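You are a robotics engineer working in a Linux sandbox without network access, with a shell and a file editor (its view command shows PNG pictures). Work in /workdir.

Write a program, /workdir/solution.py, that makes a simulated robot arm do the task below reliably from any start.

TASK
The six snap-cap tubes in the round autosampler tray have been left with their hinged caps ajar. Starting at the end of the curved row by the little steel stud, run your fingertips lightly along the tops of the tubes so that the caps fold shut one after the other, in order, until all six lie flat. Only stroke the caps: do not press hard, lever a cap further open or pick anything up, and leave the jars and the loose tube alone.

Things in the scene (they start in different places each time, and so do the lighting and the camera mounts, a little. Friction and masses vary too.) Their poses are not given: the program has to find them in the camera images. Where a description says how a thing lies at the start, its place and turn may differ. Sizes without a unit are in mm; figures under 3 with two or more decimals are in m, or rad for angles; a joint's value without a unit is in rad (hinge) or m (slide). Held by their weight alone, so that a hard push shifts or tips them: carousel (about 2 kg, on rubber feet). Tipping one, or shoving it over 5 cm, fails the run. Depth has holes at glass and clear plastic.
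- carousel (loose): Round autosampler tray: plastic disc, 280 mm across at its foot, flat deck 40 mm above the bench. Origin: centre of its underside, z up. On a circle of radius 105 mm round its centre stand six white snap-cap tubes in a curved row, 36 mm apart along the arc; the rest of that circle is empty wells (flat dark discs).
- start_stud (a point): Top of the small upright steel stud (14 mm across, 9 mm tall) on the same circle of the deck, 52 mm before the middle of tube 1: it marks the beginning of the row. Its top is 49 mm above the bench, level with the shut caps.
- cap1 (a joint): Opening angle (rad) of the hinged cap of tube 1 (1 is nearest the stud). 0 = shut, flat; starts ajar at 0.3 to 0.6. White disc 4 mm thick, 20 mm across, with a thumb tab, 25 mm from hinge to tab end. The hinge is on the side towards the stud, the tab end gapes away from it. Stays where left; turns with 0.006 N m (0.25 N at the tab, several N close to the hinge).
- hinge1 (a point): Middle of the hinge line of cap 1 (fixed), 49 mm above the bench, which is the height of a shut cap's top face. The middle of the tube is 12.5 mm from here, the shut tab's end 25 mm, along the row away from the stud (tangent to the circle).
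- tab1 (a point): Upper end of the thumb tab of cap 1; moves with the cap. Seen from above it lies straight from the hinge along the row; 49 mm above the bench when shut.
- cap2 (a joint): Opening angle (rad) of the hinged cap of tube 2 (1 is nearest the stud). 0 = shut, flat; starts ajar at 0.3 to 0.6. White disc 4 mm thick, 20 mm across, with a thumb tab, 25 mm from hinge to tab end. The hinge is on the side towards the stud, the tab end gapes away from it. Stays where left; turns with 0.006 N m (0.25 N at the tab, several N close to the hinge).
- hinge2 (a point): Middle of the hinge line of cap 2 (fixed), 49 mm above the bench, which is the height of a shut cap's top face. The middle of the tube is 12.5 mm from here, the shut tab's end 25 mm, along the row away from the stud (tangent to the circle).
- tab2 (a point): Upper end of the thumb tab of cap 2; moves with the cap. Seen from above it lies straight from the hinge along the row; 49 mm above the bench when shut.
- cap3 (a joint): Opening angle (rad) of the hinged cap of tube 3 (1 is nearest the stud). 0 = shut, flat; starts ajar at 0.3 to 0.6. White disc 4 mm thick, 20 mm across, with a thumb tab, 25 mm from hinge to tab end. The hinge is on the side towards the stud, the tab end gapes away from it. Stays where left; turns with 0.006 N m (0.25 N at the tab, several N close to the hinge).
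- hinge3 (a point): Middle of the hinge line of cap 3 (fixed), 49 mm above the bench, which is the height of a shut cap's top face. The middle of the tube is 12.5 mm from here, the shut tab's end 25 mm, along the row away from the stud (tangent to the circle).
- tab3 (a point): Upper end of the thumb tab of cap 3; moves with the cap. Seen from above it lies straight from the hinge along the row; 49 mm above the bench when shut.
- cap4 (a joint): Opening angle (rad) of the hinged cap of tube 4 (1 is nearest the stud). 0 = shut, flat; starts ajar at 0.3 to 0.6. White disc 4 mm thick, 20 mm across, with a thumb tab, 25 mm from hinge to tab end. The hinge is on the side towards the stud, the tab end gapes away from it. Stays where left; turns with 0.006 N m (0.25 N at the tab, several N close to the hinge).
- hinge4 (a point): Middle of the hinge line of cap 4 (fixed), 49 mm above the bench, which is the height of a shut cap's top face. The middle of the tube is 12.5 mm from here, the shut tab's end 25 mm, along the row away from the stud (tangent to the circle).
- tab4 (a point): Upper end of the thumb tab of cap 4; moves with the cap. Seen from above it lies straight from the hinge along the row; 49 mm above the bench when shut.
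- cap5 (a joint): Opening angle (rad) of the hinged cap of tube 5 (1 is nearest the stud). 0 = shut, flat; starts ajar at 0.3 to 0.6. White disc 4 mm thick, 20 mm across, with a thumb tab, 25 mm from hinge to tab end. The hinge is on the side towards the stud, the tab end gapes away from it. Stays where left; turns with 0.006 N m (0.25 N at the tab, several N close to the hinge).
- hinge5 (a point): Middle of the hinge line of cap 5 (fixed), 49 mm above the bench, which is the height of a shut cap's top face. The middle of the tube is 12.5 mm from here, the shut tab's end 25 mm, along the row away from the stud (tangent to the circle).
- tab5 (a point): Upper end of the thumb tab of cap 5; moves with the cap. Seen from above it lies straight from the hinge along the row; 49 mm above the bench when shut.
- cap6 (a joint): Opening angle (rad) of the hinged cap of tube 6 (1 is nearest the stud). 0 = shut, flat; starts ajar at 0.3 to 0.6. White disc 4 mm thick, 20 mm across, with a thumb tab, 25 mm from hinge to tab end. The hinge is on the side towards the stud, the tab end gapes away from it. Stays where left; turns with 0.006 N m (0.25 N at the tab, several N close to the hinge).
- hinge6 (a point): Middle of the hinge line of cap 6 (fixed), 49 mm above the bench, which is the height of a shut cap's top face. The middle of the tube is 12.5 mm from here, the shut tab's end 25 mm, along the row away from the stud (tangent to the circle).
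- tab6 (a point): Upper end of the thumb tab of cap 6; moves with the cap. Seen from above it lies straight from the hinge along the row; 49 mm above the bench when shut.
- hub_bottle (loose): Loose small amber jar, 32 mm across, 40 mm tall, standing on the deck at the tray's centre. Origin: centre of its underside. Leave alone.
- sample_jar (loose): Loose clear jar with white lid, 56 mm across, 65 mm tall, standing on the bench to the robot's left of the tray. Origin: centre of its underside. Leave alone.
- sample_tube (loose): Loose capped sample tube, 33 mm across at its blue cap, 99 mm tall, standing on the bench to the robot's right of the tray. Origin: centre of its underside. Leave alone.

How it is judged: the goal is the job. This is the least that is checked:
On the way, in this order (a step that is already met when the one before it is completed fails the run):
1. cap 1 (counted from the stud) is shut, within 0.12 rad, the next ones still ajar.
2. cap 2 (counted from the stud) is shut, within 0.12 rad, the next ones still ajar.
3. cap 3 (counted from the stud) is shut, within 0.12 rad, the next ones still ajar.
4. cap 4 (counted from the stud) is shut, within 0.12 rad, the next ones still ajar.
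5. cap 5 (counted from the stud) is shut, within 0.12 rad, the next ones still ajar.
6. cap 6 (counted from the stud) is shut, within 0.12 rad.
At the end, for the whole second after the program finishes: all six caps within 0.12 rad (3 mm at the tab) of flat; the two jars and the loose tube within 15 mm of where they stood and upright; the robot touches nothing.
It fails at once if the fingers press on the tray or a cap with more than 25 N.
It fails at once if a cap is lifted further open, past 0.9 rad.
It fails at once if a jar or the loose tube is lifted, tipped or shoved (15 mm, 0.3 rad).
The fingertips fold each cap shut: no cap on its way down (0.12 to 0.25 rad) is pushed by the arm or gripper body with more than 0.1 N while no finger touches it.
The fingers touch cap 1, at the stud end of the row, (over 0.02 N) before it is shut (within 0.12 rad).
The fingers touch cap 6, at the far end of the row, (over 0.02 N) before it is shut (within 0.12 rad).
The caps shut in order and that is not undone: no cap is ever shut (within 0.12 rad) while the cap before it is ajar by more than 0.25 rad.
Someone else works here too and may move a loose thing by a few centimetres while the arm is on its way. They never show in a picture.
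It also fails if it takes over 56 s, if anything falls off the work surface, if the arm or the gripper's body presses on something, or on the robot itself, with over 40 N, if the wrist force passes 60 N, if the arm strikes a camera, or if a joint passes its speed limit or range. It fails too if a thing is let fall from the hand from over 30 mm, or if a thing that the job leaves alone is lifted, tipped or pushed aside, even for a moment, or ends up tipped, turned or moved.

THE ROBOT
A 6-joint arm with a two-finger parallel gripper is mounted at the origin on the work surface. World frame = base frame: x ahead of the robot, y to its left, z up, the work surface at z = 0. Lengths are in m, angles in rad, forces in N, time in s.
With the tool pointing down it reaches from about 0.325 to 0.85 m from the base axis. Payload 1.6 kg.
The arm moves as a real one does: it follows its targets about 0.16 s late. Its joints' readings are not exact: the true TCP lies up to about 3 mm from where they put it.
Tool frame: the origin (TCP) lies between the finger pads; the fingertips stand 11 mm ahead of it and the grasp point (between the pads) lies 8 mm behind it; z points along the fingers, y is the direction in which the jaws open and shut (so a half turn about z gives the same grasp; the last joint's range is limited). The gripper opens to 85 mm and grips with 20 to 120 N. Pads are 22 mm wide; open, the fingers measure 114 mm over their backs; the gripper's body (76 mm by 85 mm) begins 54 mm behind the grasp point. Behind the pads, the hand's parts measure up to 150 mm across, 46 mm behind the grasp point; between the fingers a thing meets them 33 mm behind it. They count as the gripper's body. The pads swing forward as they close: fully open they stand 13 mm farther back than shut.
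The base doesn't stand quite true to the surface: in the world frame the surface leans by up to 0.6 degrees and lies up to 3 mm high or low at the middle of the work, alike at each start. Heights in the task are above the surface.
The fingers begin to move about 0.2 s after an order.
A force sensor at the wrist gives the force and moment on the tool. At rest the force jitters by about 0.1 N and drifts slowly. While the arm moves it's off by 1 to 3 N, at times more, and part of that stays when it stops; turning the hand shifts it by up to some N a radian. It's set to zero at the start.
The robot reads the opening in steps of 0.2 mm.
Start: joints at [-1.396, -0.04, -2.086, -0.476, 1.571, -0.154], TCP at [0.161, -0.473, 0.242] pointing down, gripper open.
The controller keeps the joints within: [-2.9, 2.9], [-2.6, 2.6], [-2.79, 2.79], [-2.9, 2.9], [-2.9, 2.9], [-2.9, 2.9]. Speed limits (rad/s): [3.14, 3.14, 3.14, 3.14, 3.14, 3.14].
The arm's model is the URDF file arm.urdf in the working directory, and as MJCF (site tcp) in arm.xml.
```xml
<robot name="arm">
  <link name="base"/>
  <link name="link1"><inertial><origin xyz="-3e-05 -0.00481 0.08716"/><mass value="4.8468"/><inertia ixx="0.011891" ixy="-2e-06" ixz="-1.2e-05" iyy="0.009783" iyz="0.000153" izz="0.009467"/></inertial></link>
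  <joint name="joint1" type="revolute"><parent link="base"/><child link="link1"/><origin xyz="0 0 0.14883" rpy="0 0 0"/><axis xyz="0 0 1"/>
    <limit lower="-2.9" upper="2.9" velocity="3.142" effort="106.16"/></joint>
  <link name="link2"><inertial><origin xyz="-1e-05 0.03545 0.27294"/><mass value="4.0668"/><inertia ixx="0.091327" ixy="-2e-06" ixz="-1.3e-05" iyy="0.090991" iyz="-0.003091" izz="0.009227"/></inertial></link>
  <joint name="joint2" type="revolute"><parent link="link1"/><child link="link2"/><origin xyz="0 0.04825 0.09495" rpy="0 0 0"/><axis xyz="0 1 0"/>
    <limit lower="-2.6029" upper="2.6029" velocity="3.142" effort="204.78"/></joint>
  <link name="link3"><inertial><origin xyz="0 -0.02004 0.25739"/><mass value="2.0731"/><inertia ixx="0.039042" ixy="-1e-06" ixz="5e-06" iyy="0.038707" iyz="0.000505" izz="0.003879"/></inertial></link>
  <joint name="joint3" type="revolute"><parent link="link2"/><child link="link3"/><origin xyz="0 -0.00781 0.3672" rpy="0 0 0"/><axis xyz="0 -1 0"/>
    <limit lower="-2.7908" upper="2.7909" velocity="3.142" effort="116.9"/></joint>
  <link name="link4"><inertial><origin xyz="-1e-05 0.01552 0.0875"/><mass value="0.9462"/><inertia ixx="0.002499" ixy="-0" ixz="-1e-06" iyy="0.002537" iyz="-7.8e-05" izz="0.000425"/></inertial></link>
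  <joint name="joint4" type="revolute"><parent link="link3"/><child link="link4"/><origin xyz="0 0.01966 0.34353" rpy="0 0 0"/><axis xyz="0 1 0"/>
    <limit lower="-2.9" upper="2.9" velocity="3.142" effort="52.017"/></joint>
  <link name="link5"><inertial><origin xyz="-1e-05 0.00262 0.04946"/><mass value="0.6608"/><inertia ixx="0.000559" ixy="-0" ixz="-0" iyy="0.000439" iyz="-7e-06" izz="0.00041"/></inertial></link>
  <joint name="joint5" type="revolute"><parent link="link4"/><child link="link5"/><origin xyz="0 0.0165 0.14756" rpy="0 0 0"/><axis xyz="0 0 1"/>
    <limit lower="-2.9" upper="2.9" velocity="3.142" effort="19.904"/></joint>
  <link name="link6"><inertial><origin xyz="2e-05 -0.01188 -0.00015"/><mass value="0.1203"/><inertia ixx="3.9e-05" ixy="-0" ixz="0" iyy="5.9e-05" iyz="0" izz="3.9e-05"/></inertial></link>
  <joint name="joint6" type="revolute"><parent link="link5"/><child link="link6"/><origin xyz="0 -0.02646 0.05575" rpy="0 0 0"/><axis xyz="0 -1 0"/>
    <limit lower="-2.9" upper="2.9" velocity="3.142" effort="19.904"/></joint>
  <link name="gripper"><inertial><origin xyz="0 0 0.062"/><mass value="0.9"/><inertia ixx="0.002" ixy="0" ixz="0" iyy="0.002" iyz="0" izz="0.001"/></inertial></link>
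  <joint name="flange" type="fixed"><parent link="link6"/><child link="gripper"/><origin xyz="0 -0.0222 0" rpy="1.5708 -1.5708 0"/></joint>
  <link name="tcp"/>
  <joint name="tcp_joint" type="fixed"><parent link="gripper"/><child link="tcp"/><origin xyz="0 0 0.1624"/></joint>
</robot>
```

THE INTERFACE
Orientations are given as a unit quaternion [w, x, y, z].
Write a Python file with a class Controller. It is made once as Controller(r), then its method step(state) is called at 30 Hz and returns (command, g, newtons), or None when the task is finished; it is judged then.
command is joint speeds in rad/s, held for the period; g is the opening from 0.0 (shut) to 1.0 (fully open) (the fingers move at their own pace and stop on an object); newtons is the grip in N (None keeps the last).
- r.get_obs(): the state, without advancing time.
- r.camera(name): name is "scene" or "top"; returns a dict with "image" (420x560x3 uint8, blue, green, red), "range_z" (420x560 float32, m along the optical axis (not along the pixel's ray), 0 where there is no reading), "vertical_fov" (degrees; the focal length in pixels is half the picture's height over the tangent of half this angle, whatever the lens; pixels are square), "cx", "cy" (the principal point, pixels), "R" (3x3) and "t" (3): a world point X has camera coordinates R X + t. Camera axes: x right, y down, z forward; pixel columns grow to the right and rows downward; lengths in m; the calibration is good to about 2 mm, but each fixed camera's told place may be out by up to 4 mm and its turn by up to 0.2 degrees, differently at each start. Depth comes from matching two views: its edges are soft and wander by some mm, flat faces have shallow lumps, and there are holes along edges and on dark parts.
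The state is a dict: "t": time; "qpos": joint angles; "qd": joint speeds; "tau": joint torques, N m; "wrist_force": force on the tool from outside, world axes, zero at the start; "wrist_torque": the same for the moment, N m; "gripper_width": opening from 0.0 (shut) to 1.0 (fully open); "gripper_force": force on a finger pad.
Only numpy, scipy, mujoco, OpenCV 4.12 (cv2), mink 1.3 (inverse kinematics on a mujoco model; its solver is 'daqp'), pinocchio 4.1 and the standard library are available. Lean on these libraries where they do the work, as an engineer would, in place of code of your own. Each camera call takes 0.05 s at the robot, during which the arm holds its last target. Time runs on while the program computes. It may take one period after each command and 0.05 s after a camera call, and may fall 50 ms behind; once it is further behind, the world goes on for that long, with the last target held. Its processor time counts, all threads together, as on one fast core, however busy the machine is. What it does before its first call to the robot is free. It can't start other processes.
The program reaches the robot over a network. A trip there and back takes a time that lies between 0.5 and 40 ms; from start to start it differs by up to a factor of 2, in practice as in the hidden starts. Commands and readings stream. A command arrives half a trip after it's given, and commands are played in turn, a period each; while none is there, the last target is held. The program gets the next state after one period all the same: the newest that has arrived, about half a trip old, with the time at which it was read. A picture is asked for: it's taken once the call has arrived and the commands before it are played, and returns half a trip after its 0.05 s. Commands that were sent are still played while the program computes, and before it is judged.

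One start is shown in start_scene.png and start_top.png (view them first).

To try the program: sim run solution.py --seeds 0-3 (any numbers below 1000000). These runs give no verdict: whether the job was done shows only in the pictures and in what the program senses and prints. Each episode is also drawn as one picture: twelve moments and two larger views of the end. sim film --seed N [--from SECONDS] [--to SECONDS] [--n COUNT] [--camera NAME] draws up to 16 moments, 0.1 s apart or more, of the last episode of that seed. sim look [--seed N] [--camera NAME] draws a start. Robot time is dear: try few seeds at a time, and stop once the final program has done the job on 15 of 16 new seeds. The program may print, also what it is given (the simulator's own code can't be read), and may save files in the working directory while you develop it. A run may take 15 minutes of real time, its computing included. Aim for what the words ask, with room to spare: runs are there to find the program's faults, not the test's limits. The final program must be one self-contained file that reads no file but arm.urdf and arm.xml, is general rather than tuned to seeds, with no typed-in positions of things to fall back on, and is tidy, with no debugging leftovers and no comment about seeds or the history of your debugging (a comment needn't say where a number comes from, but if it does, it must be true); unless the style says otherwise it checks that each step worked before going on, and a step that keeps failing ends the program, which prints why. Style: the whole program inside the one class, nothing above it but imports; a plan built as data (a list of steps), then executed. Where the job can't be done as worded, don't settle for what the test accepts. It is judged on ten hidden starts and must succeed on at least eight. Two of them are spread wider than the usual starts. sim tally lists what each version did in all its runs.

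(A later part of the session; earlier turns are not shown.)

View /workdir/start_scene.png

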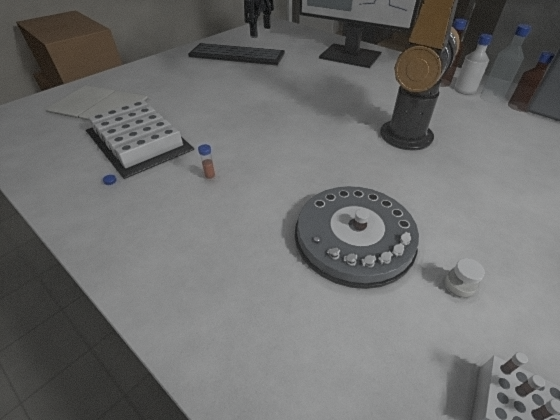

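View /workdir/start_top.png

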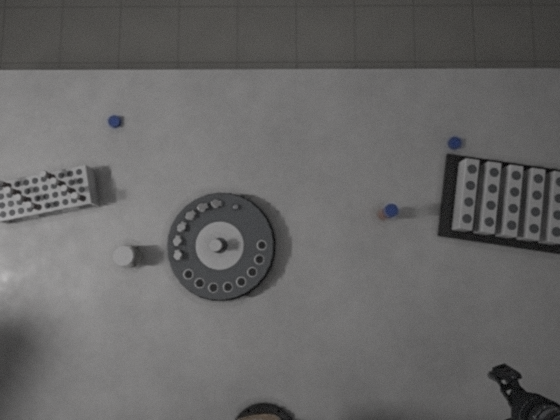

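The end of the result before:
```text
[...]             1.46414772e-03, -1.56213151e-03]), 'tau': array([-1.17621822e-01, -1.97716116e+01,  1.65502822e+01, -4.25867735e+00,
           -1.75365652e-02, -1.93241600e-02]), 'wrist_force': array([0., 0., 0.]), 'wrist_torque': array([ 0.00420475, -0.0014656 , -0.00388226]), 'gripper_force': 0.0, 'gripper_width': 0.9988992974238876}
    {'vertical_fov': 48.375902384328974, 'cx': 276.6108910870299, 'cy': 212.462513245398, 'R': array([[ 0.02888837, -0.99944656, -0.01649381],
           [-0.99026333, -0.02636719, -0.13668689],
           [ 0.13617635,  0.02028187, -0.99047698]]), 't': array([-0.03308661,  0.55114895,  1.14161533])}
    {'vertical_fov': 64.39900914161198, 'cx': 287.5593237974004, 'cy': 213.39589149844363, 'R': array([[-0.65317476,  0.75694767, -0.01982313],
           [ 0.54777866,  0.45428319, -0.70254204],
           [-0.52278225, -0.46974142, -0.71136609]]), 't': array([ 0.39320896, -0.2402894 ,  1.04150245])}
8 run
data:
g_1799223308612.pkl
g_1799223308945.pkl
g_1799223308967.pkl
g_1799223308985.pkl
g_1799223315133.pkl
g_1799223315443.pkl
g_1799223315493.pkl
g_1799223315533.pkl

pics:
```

```bash
cd /workdir; cd data; i=0; for f in 8945 8985 8612 8967 15133 15443 15533 15493; do mv g_*$f.pkl s$i.pkl; i=$((i+1)); done; cd ..; cat > v.py <<'E'
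import pickle,numpy as np,cv2
def ortho(c,img,z,xs,ys):
    X,Y=np.meshgrid(xs,ys,indexing='ij'); P=np.stack([X,Y,np.full_like(X,z)],-1)@c['R'].T+c['t']
    f=210/np.tan(np.radians(c['vertical_fov'])/2)
    return cv2.remap(img,(f*P[...,0]/P[...,2]+c['cx']).astype('f4'),(f*P[...,1]/P[...,2]+c['cy']).astype('f4'),cv2.INTER_CUBIC)
def cloud(c,d):
    f=210/np.tan(np.radians(c['vertical_fov'])/2); v,u=np.mgrid[:420,:560]
    return (np.stack([(u-c['cx'])/f*d,(v-c['cy'])/f*d,d],-1)-c['t'])@c['R']
if __name__=='__main__':
  D=[pickle.load(open(f'data/s{i}.pkl','rb')) for i in range(8)]
  cv2.imwrite('a.png',np.vstack([np.hstack([d['top'][0]['image'] for d in D[k:k+3]]) for k in (0,3,5)]))
  rows=[]
  for d in D[:3]:
    row=[]
    for n in('top','scene'):
        c=d[n][0]; im=np.mean([k['image'] for k in d[n]],0).astype('u1')
        xs=np.arange(.75,.3,-.001); ys=np.arange(.3,-.15,-.001)
        row.append(ortho(c,im,.045,xs,ys))
        z=cloud(c,c['range_z'])[...,2]; h=cv2.applyColorMap(np.clip((z+.01)/.08*255,0,255).astype('u1'),cv2.COLORMAP_JET); h[c['range_z']==0]=0
        row.append(ortho(c,h,.045,xs,ys))
    rows.append(np.hstack(row))
  cv2.imwrite('b.png',np.vstack(rows))
E
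python3 v.py
```

View /workdir/a.png

View /workdir/b.png

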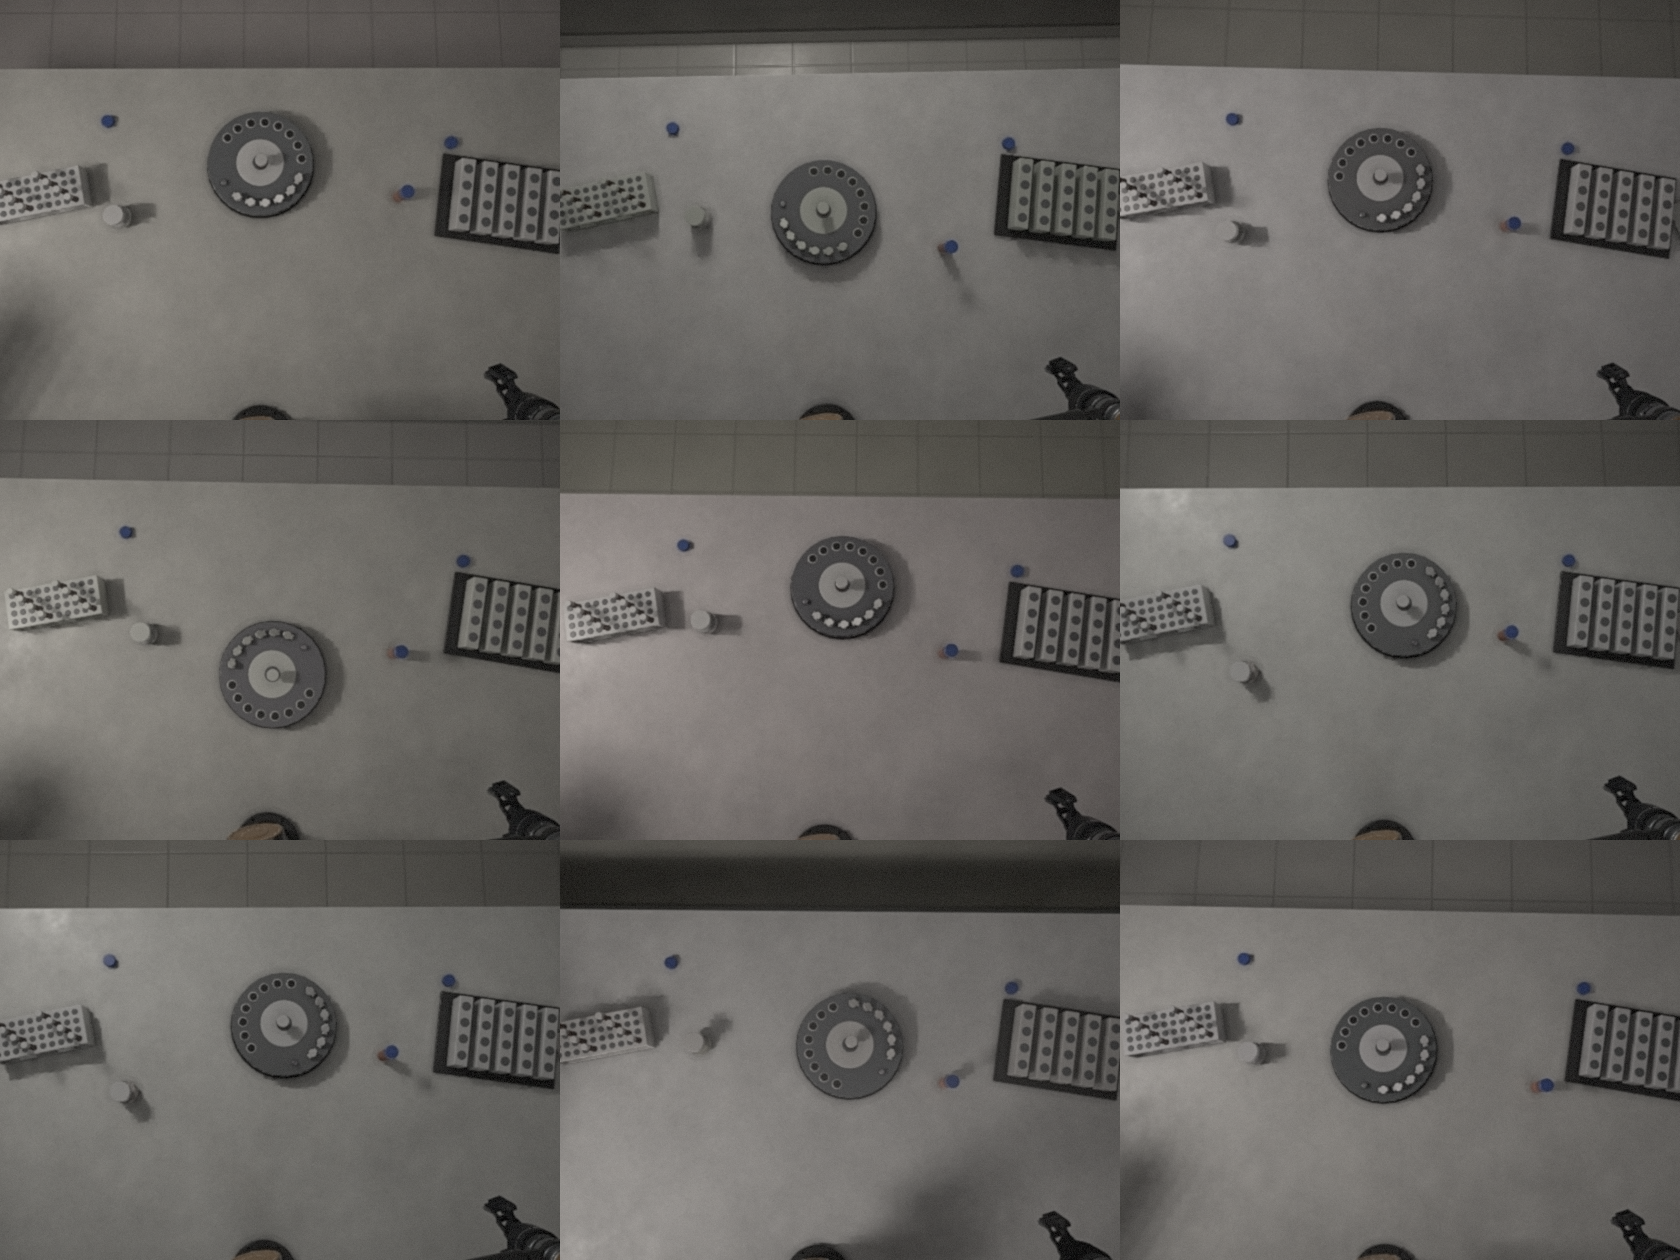

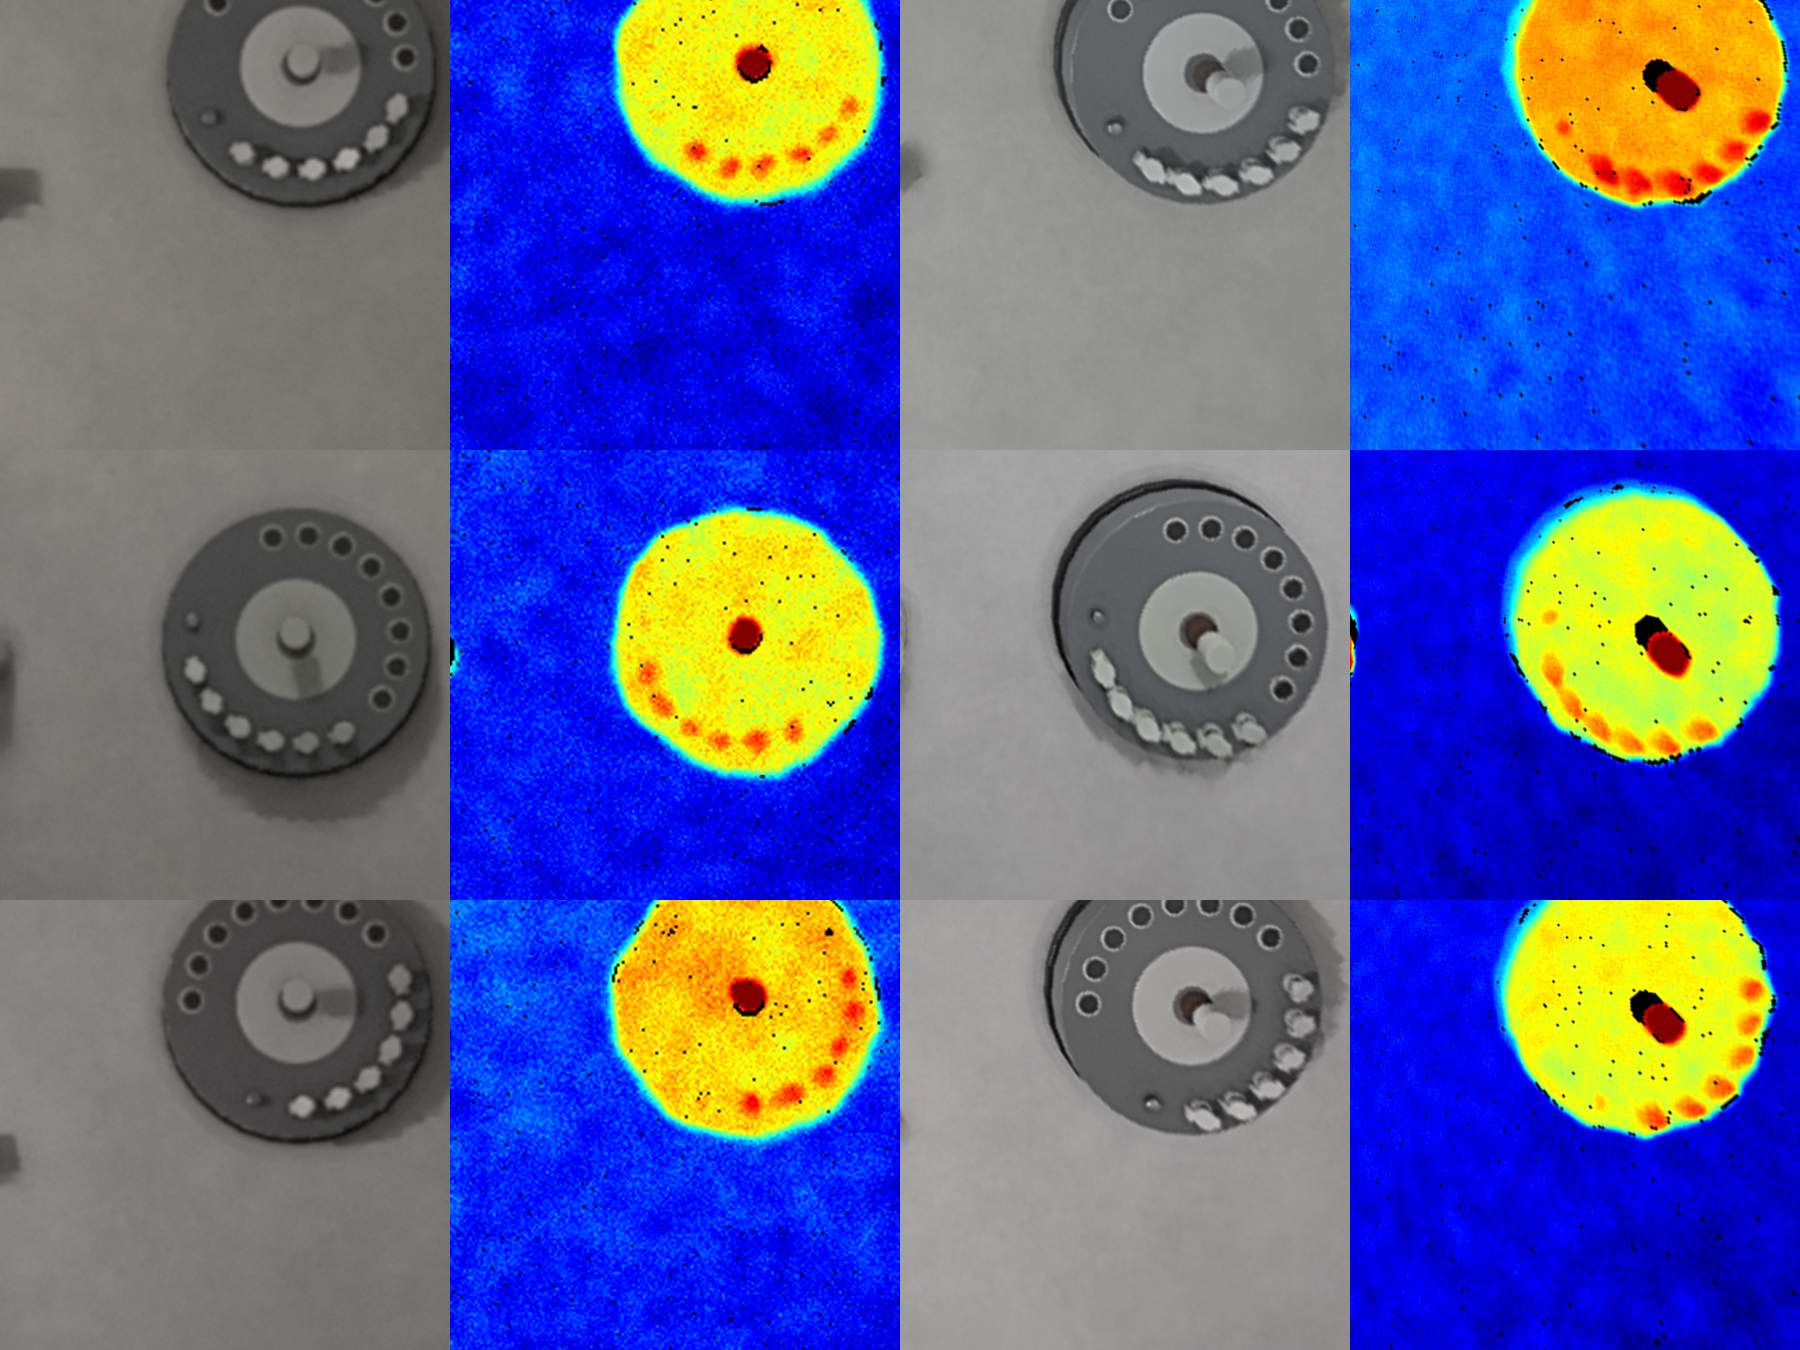

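```bash
cd /workdir; cat > v2.py <<'E'
from v import *
D=[pickle.load(open(f'data/s{i}.pkl','rb')) for i in range(8)]
rows=[];big=[]
for d in D:
  out=[]
  for n in('top','scene'):
    c=d[n][0]; g=np.mean([k['image'] for k in d[n]],0).mean(2).astype('f4')
    xs=np.arange(.2,1,.001); ys=np.arange(-.4,.4,.001)
    o=ortho(c,g,.04,xs,ys)
    r=np.hypot(*np.mgrid[-85:86,-85:86]); T=np.where(r<60,1.,0).astype('f4'); M=((r>40)&(r<85)).astype('f4')
    T=(T-T[M>0].mean())*M
    s=cv2.matchTemplate(np.log(o.clip(1)),T,cv2.TM_CCORR); i,j=np.unravel_index(s.argmax(),s.shape)
    cen=np.array([xs[i+85],ys[j+85]]); 
    z=cloud(c,c['range_z'])[...,2].astype('f4')
    zz=ortho(c,z,.04,cen[0]+np.arange(-.08,.08,.002),cen[1]+np.arange(-.08,.08,.002))
    print(n,cen,np.median(zz).round(4),(-c['t']@c['R']).round(3))
    pol=cv2.warpPolar(o,(150,720),(j+85.,i+85.),150,cv2.INTER_CUBIC).T[::-1,::-1][:100]
    out.append(pol)
    if len(big)<6: big.append(cv2.resize(o[i+85-150:i+85+150,j+85-150:j+85+150],None,fx=2,fy=2,interpolation=cv2.INTER_CUBIC))
  rows.append(np.hstack(out))
cv2.imwrite('a.png',np.vstack(rows)*1.4)
cv2.imwrite('b.png',np.vstack([np.hstack(big[::2]),np.hstack(big[1::2])])*1.4)
d=D[0]; 
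for n in('top','scene'):
  a=np.array([k['range_z'] for k in d[n]])[:,200:300,200:300]; ok=(a>0).all(0); print(n,a.std(0)[ok].mean(), np.array([k['image'] for k in d[n]]).std(0).mean(), [cv2.blur(np.where(ok,a[0]-a[k],0),(9,9)).std() for k in (1,2,3)])
E
python3 v2.py
```

View /workdir/a.png

View /workdir/b.png

```text
top [6.85000000e-01 3.33066907e-16] 0.0406 [ 0.409 -0.043  1.2  ]
scene [0.887 0.113] 0.0077 [0.938 0.319 0.618]
top [0.562 0.005] 0.0402 [ 0.394 -0.033  1.222]
scene [0.891 0.08 ] -0.0007 [0.94  0.298 0.581]
top [0.649 0.004] 0.0442 [ 0.404 -0.015  1.225]
scene [0.891 0.117] 0.0 [0.958 0.324 0.606]
top [ 0.432 -0.004] 0.0384 [ 0.417 -0.032  1.227]
scene [0.892 0.108] 0.001 [0.956 0.308 0.607]
top [ 0.685 -0.034] 0.04 [ 0.394 -0.046  1.226]
scene [0.89  0.104] 0.0028 [0.954 0.334 0.605]
top [ 0.621 -0.058] 0.0419 [ 0.403 -0.021  1.214]
scene [0.892 0.1  ] 0.0044 [0.943 0.306 0.604]
top [ 0.581 -0.076] 0.0427 [ 0.431 -0.047  1.215]
scene [0.893 0.098] 0.0061 [0.939 0.312 0.611]
top [0.563 0.018] 0.0419 [ 0.391 -0.042  1.206]
scene [0.888 0.077] 0.0059 [0.933 0.301 0.58 ]
[ WARN:0@0.745] global loadsave.cpp:1063 imwrite_ Unsupported depth image for selected encoder is fallbacked to CV_8U.
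Traceback (most recent call last):
  File "/workdir/v2.py", line 22, in <module>
    cv2.imwrite('b.png',np.vstack([np.hstack(big[::2]),np.hstack(big[1::2])])*1.4)
                                                       ~~~~~~~~~^^^^^^^^^^^
ValueError: all the input array dimensions except for the concatenation axis must match exactly, but along dimension 0, the array at index 0 has size 526 and the array at index 1 has size 518
```

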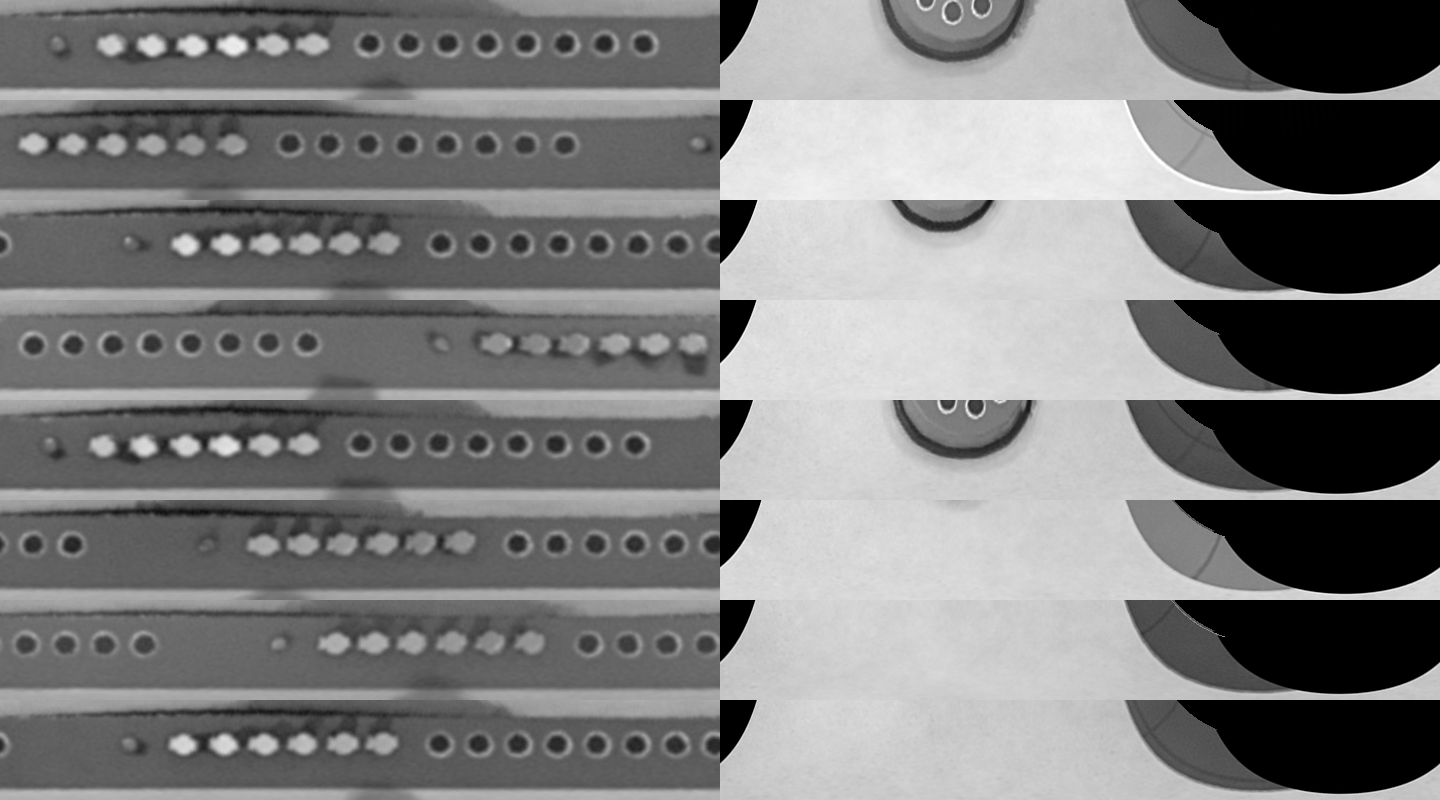

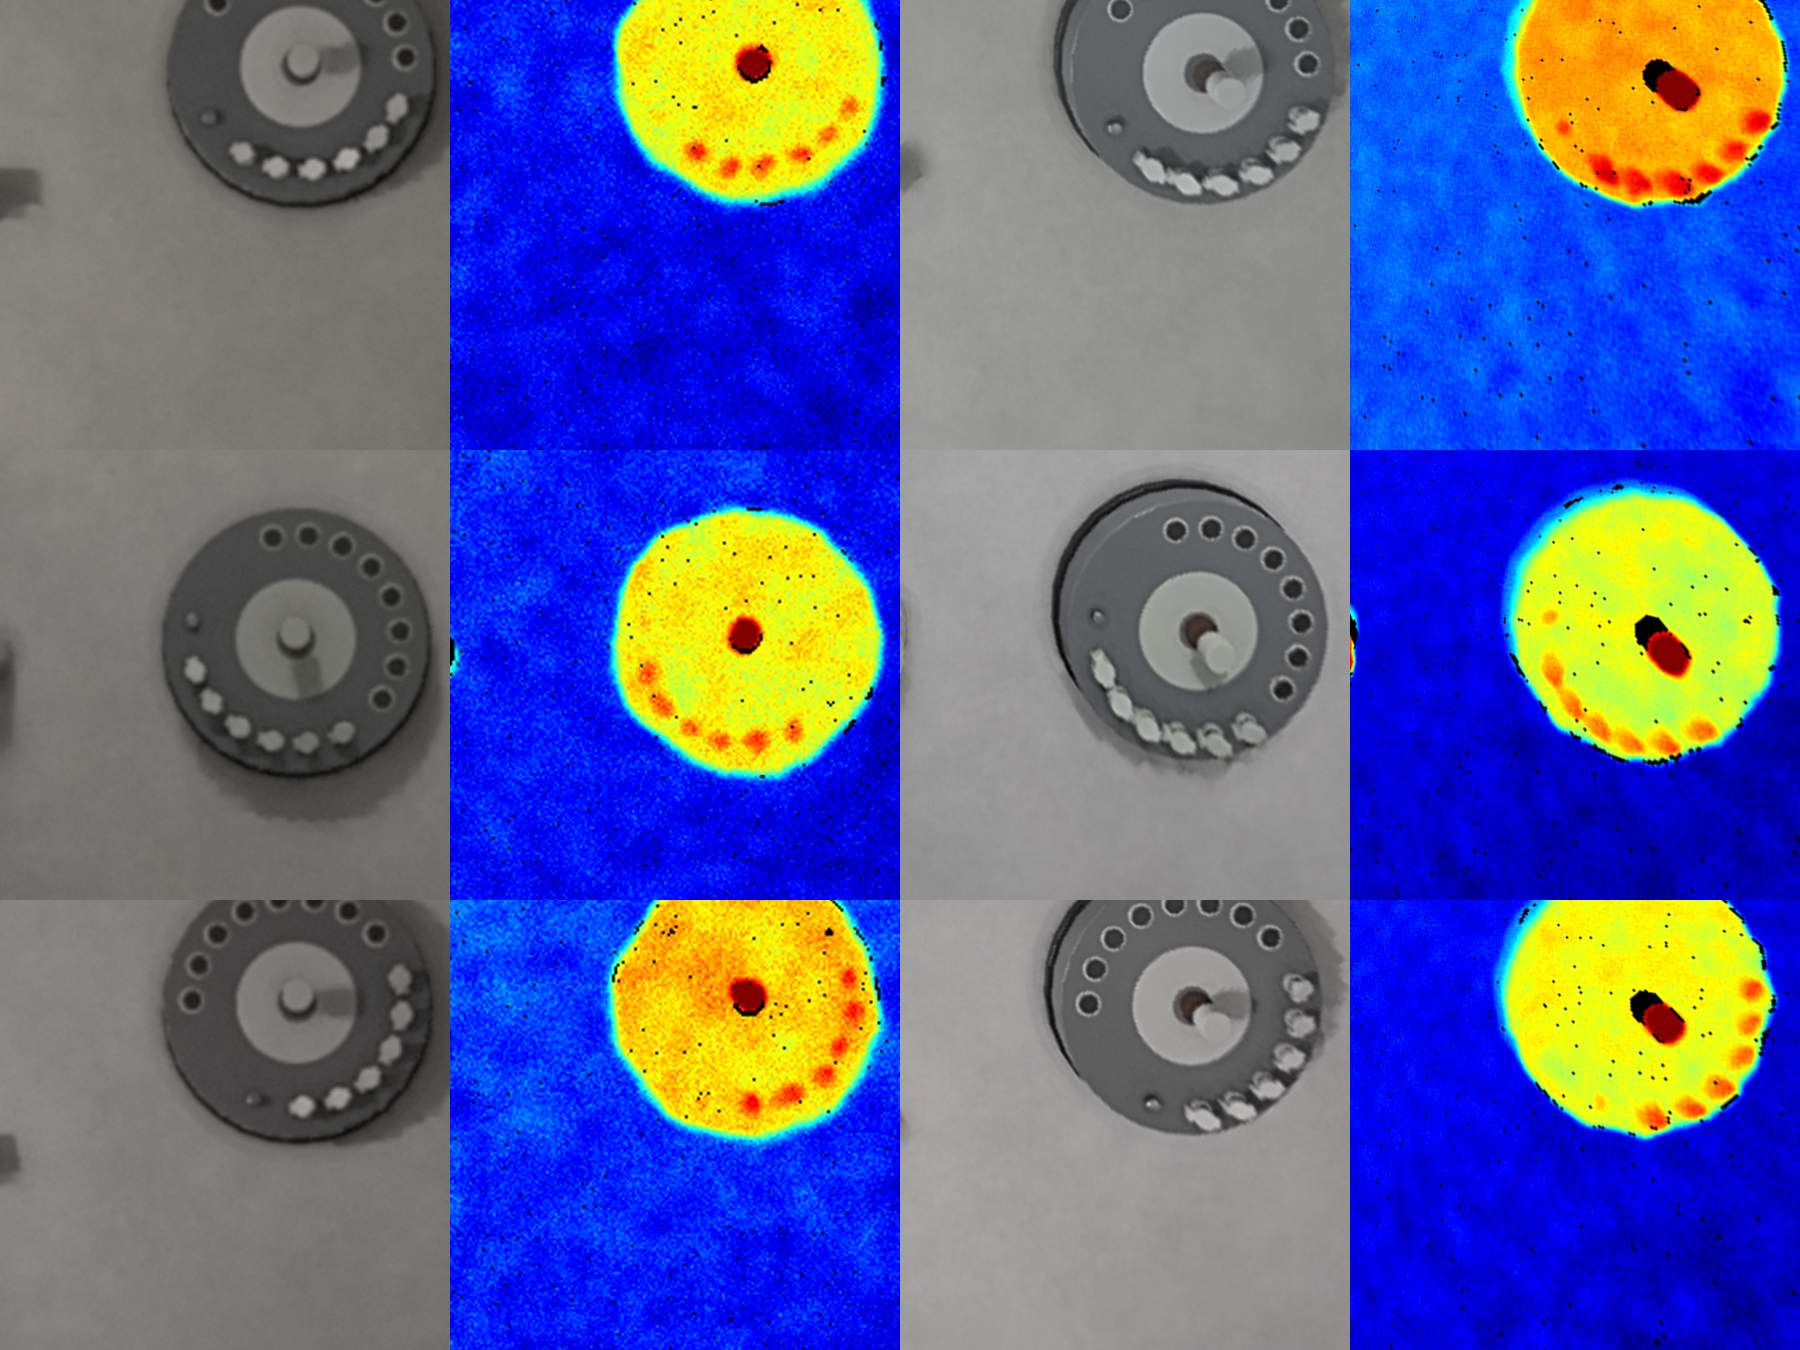

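```bash
cd /workdir; cat > per.py <<'E'
import cv2, numpy as np
class P:
    ROW_RADIUS=.105; PITCH=.036; DECK=.040; DECK_RADIUS=.13; DISC_RADIUS=.06
    TUBES=.052+PITCH*np.arange(6); WELLS=.286+PITCH*np.arange(8)
    GRID=np.arange(-130,131)*1e-3
    def picture(self,cams):
        cam=dict(cams[0]); cam['f']=cam['image'].shape[0]/2/np.tan(np.radians(cam['vertical_fov'])/2)
        cam['grey']=np.log(np.mean([c['image'] for c in cams],axis=(0,3),dtype=np.float32)+5)
        d=cam['range_z']; v,u=np.indices(d.shape,dtype=np.float32)
        R=cam['R']
        z=d*((u-cam['cx'])/cam['f']*R[0,2]+(v-cam['cy'])/cam['f']*R[1,2]+R[2,2])-cam['t']@R[:,2]
        cam['height']=np.where(d>0,z,np.nan).astype(np.float32)
        return cam
    def sample(self,cam,layer,x,y,z):
        p=np.stack(np.broadcast_arrays(x,y,z),-1)@cam['R'].T+cam['t']
        u=cam['f']*p[...,0]/p[...,2]+cam['cx']; v=cam['f']*p[...,1]/p[...,2]+cam['cy']
        return cv2.remap(cam[layer],u.astype('f4'),v.astype('f4'),cv2.INTER_LINEAR)
    def drawing(self,x,y,sense):
        r=np.hypot(x,y)
        def dist(arcs):
            a=sense*arcs/self.ROW_RADIUS
            return np.min([np.hypot(x-self.ROW_RADIUS*np.cos(k),y-self.ROW_RADIUS*np.sin(k)) for k in a],0)
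        well,tube=dist(self.WELLS),dist(self.TUBES)
        g=np.select([r<self.DISC_RADIUS,well<.0095,well<.012,tube<.01],[.6,-.7,.5,.6],0.)
        return cv2.GaussianBlur(g.astype('f4'),(0,0),1.5),((abs(r-self.DISC_RADIUS)<.01)|(well<.018))
    def __init__(s):
        s.gy,s.gx=np.meshgrid(s.GRID,s.GRID,indexing='ij')
        s.draw={k:s.drawing(s.gx,s.gy,k) for k in(1,-1)}
    def fit(self,cam):
        step=.002
        xs=np.arange(.15,1.,step); ys=np.arange(-.45,.45,step)
        x,y=np.meshgrid(xs,ys)
        h=self.sample(cam,'height',x,y,self.DECK)
        level=np.select([abs(h-self.DECK)<.02,h<.02],[1,-1],0).astype('f4')
        n=80; r=np.hypot(*np.mgrid[-n:n+1,-n:n+1])*step
        T=np.select([r<self.DECK_RADIUS,(r>.14)&(r<.16)],[1,-1],0).astype('f4')
        _,sc,_,(i,j)=cv2.minMaxLoc(cv2.matchTemplate(level,T,cv2.TM_CCORR))
        c=np.array([xs[i+n],ys[j+n]]); c0=c.copy()
        def view(c,a):
            x=c[0]+np.cos(a)*self.gx-np.sin(a)*self.gy; y=c[1]+np.sin(a)*self.gx+np.cos(a)*self.gy
            clear=~(self.sample(cam,'height',x,y,self.DECK)>self.DECK+.03)
            return self.sample(cam,'grey',x,y,self.DECK),cv2.erode(clear.astype('u1'),np.ones((9,9),'u1'))>0
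        g,clear=view(c,0)
        m=130
        disc=self.draw[1][0][m-75:m+76,m-75:m+76]; 
        ring=(abs(np.hypot(self.gx,self.gy)-self.DISC_RADIUS)<.012)[m-75:m+76,m-75:m+76]
        _,_,_,ij=cv2.minMaxLoc(cv2.matchTemplate(g[m-100:m+101,m-100:m+101],ring*(disc-disc[ring].mean()),cv2.TM_CCORR))
        c=c+(np.array(ij)-25)*1e-3
        g,clear=view(c,0)
        def unroll(im): return cv2.warpPolar(im,(m,360),(m,m),m,cv2.INTER_LINEAR)[:,98:113]
        band=unroll(np.where(clear,g-np.median(g[clear]),0).astype('f4')); band=np.vstack([band,band[:-1]])
        sco={k:cv2.matchTemplate(band,unroll(self.draw[k][0]),cv2.TM_CCOEFF_NORMED)[:,0] for k in(1,-1)}
        sense=max(sco,key=lambda k:sco[k].max()); a=np.radians(sco[sense].argmax())
        g,clear=view(c,a); model,mask=self.draw[sense]
        cc,W=cv2.findTransformECC(g,model,np.eye(2,3,dtype='f4'),cv2.MOTION_EUCLIDEAN,(3,20,1e-4),(mask&clear).astype('u1'),3)
        W=cv2.invertAffineTransform(W); o=(W@[m,m,1]-m)*1e-3
        c=c+np.array([[np.cos(a),-np.sin(a)],[np.sin(a),np.cos(a)]])@o; a+=np.arctan2(W[1,0],W[0,0])
        b=sco[sense].copy(); b[np.arange(b.argmax()-8,b.argmax()+9)%360]=0
        self.v=view(c,a)[0]
        return c,a,sense,cc,(c0-c).round(4),sco[sense].max().round(2),b.max().round(2),sco[-sense].max().round(2)
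if __name__=='__main__':
    import pickle,time
    p=P(); V=[]
    for i in range(8):
        d=pickle.load(open(f'data/s{i}.pkl','rb')); R=[]
        for n in('top','scene'):
            t=time.process_time(); r=p.fit(p.picture(d[n][:1])); t=time.process_time()-t; r2=p.fit(p.picture(d[n][1:2])); V.append(p.v)
            print(i,n,r[0].round(4),round(r[1],3),*r[2:],round(t,3),(r[0]-r2[0]).round(4)); R.append(r)
        print('   diff',((R[0][0]-R[1][0])*1e3).round(1),round(R[0][1]-R[1][1],4))
    im=[np.exp(np.mean(V[k::2],0))*1.5 for k in(0,1)]+[np.exp(p.draw[1][0])*110]
    im=[cv2.cvtColor(cv2.resize(k.clip(0,255).astype('u1'),None,fx=3,fy=3,interpolation=cv2.INTER_CUBIC),cv2.COLOR_GRAY2BGR) for k in im[:2]]
    for k in im:
        for s in [0,*p.TUBES,*p.WELLS]: cv2.circle(k,(int(391+315*np.cos(s/.105)),int(391+315*np.sin(s/.105))),30,(0,0,255),1)
        cv2.circle(k,(391,391),180,(0,0,255),1)
    cv2.imwrite('a.png',np.hstack(im))
E
python3 per.py
```

View /workdir/a.png

```text
0 top [ 6.857e-01 -1.000e-04] 2.069 1 0.947354391221642 [-0.0017  0.0001] 0.89 0.77 0.56 0.069 [ 0. -0.]
0 scene [ 0.6755 -0.0057] 2.072 1 0.9349486694451548 [0.0045 0.0057] 0.7 0.65 0.53 0.048 [0. 0.]
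   diff [10.2  5.6] -0.0021
1 top [0.5618 0.0048] 1.378 1 0.9549635908015031 [-0.0018 -0.0008] 0.9 0.78 0.57 0.048 [-0.  0.]
1 scene [ 0.5657 -0.0006] 1.379 1 0.9366938770861916 [0.0063 0.0026] 0.85 0.74 0.69 0.05 [-0. -0.]
   diff [-3.8  5.4] -0.0008
2 top [0.6489 0.0039] 2.702 1 0.9428540985915902 [-0.0029  0.0001] 0.9 0.76 0.56 0.045 [-0. -0.]
2 scene [0.6412 0.0052] 2.705 1 0.9423608575668574 [0.0068 0.0048] 0.79 0.68 0.54 0.051 [-0. -0.]
   diff [ 7.7 -1.4] -0.0029
3 top [ 0.4312 -0.0049] 5.424 1 0.9482878154556691 [-0.0012 -0.0011] 0.87 0.77 0.58 0.045 [-0.  0.]
3 scene [ 0.4309 -0.0023] 5.424 1 0.9303477141774014 [0.0091 0.0043] 0.84 0.74 0.67 0.047 [-0. -0.]
   diff [ 0.3 -2.5] 0.0002
4 top [ 0.6853 -0.0347] 1.997 1 0.9408109814068744 [-0.0033  0.0007] 0.86 0.74 0.5 0.056 [-0.  0.]
4 scene [ 0.6847 -0.0357] 2.006 1 0.9503562276065075 [0.0033 0.0057] 0.77 0.69 0.6 0.055 [-0.  0.]
   diff [0.6 1. ] -0.0089
5 top [ 0.6214 -0.0579] 3.368 1 0.9515408748203783 [-0.0014  0.0019] 0.88 0.74 0.57 0.047 [-0.  0.]
5 scene [ 0.6214 -0.0603] 3.371 1 0.9526730843411338 [0.0066 0.0063] 0.88 0.76 0.68 0.063 [-0. -0.]
   diff [-0.   2.3] -0.0033
6 top [ 0.581  -0.0761] 3.988 1 0.9331649227619068 [0.001  0.0001] 0.89 0.77 0.58 0.048 [0. 0.]
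6 scene [ 0.5826 -0.0757] 3.986 1 0.9452168845564759 [0.0074 0.0057] 0.69 0.59 0.61 0.052 [0. 0.]
   diff [-1.6 -0.4] 0.0014
7 top [0.5631 0.0175] 2.689 1 0.9536975727646358 [-0.0011  0.0005] 0.89 0.74 0.53 0.053 [-0.  0.]
7 scene [0.5605 0.0182] 2.688 1 0.9521873493807723 [0.0075 0.0038] 0.68 0.61 0.48 0.054 [0. 0.]
   diff [ 2.5 -0.7] 0.0007
```

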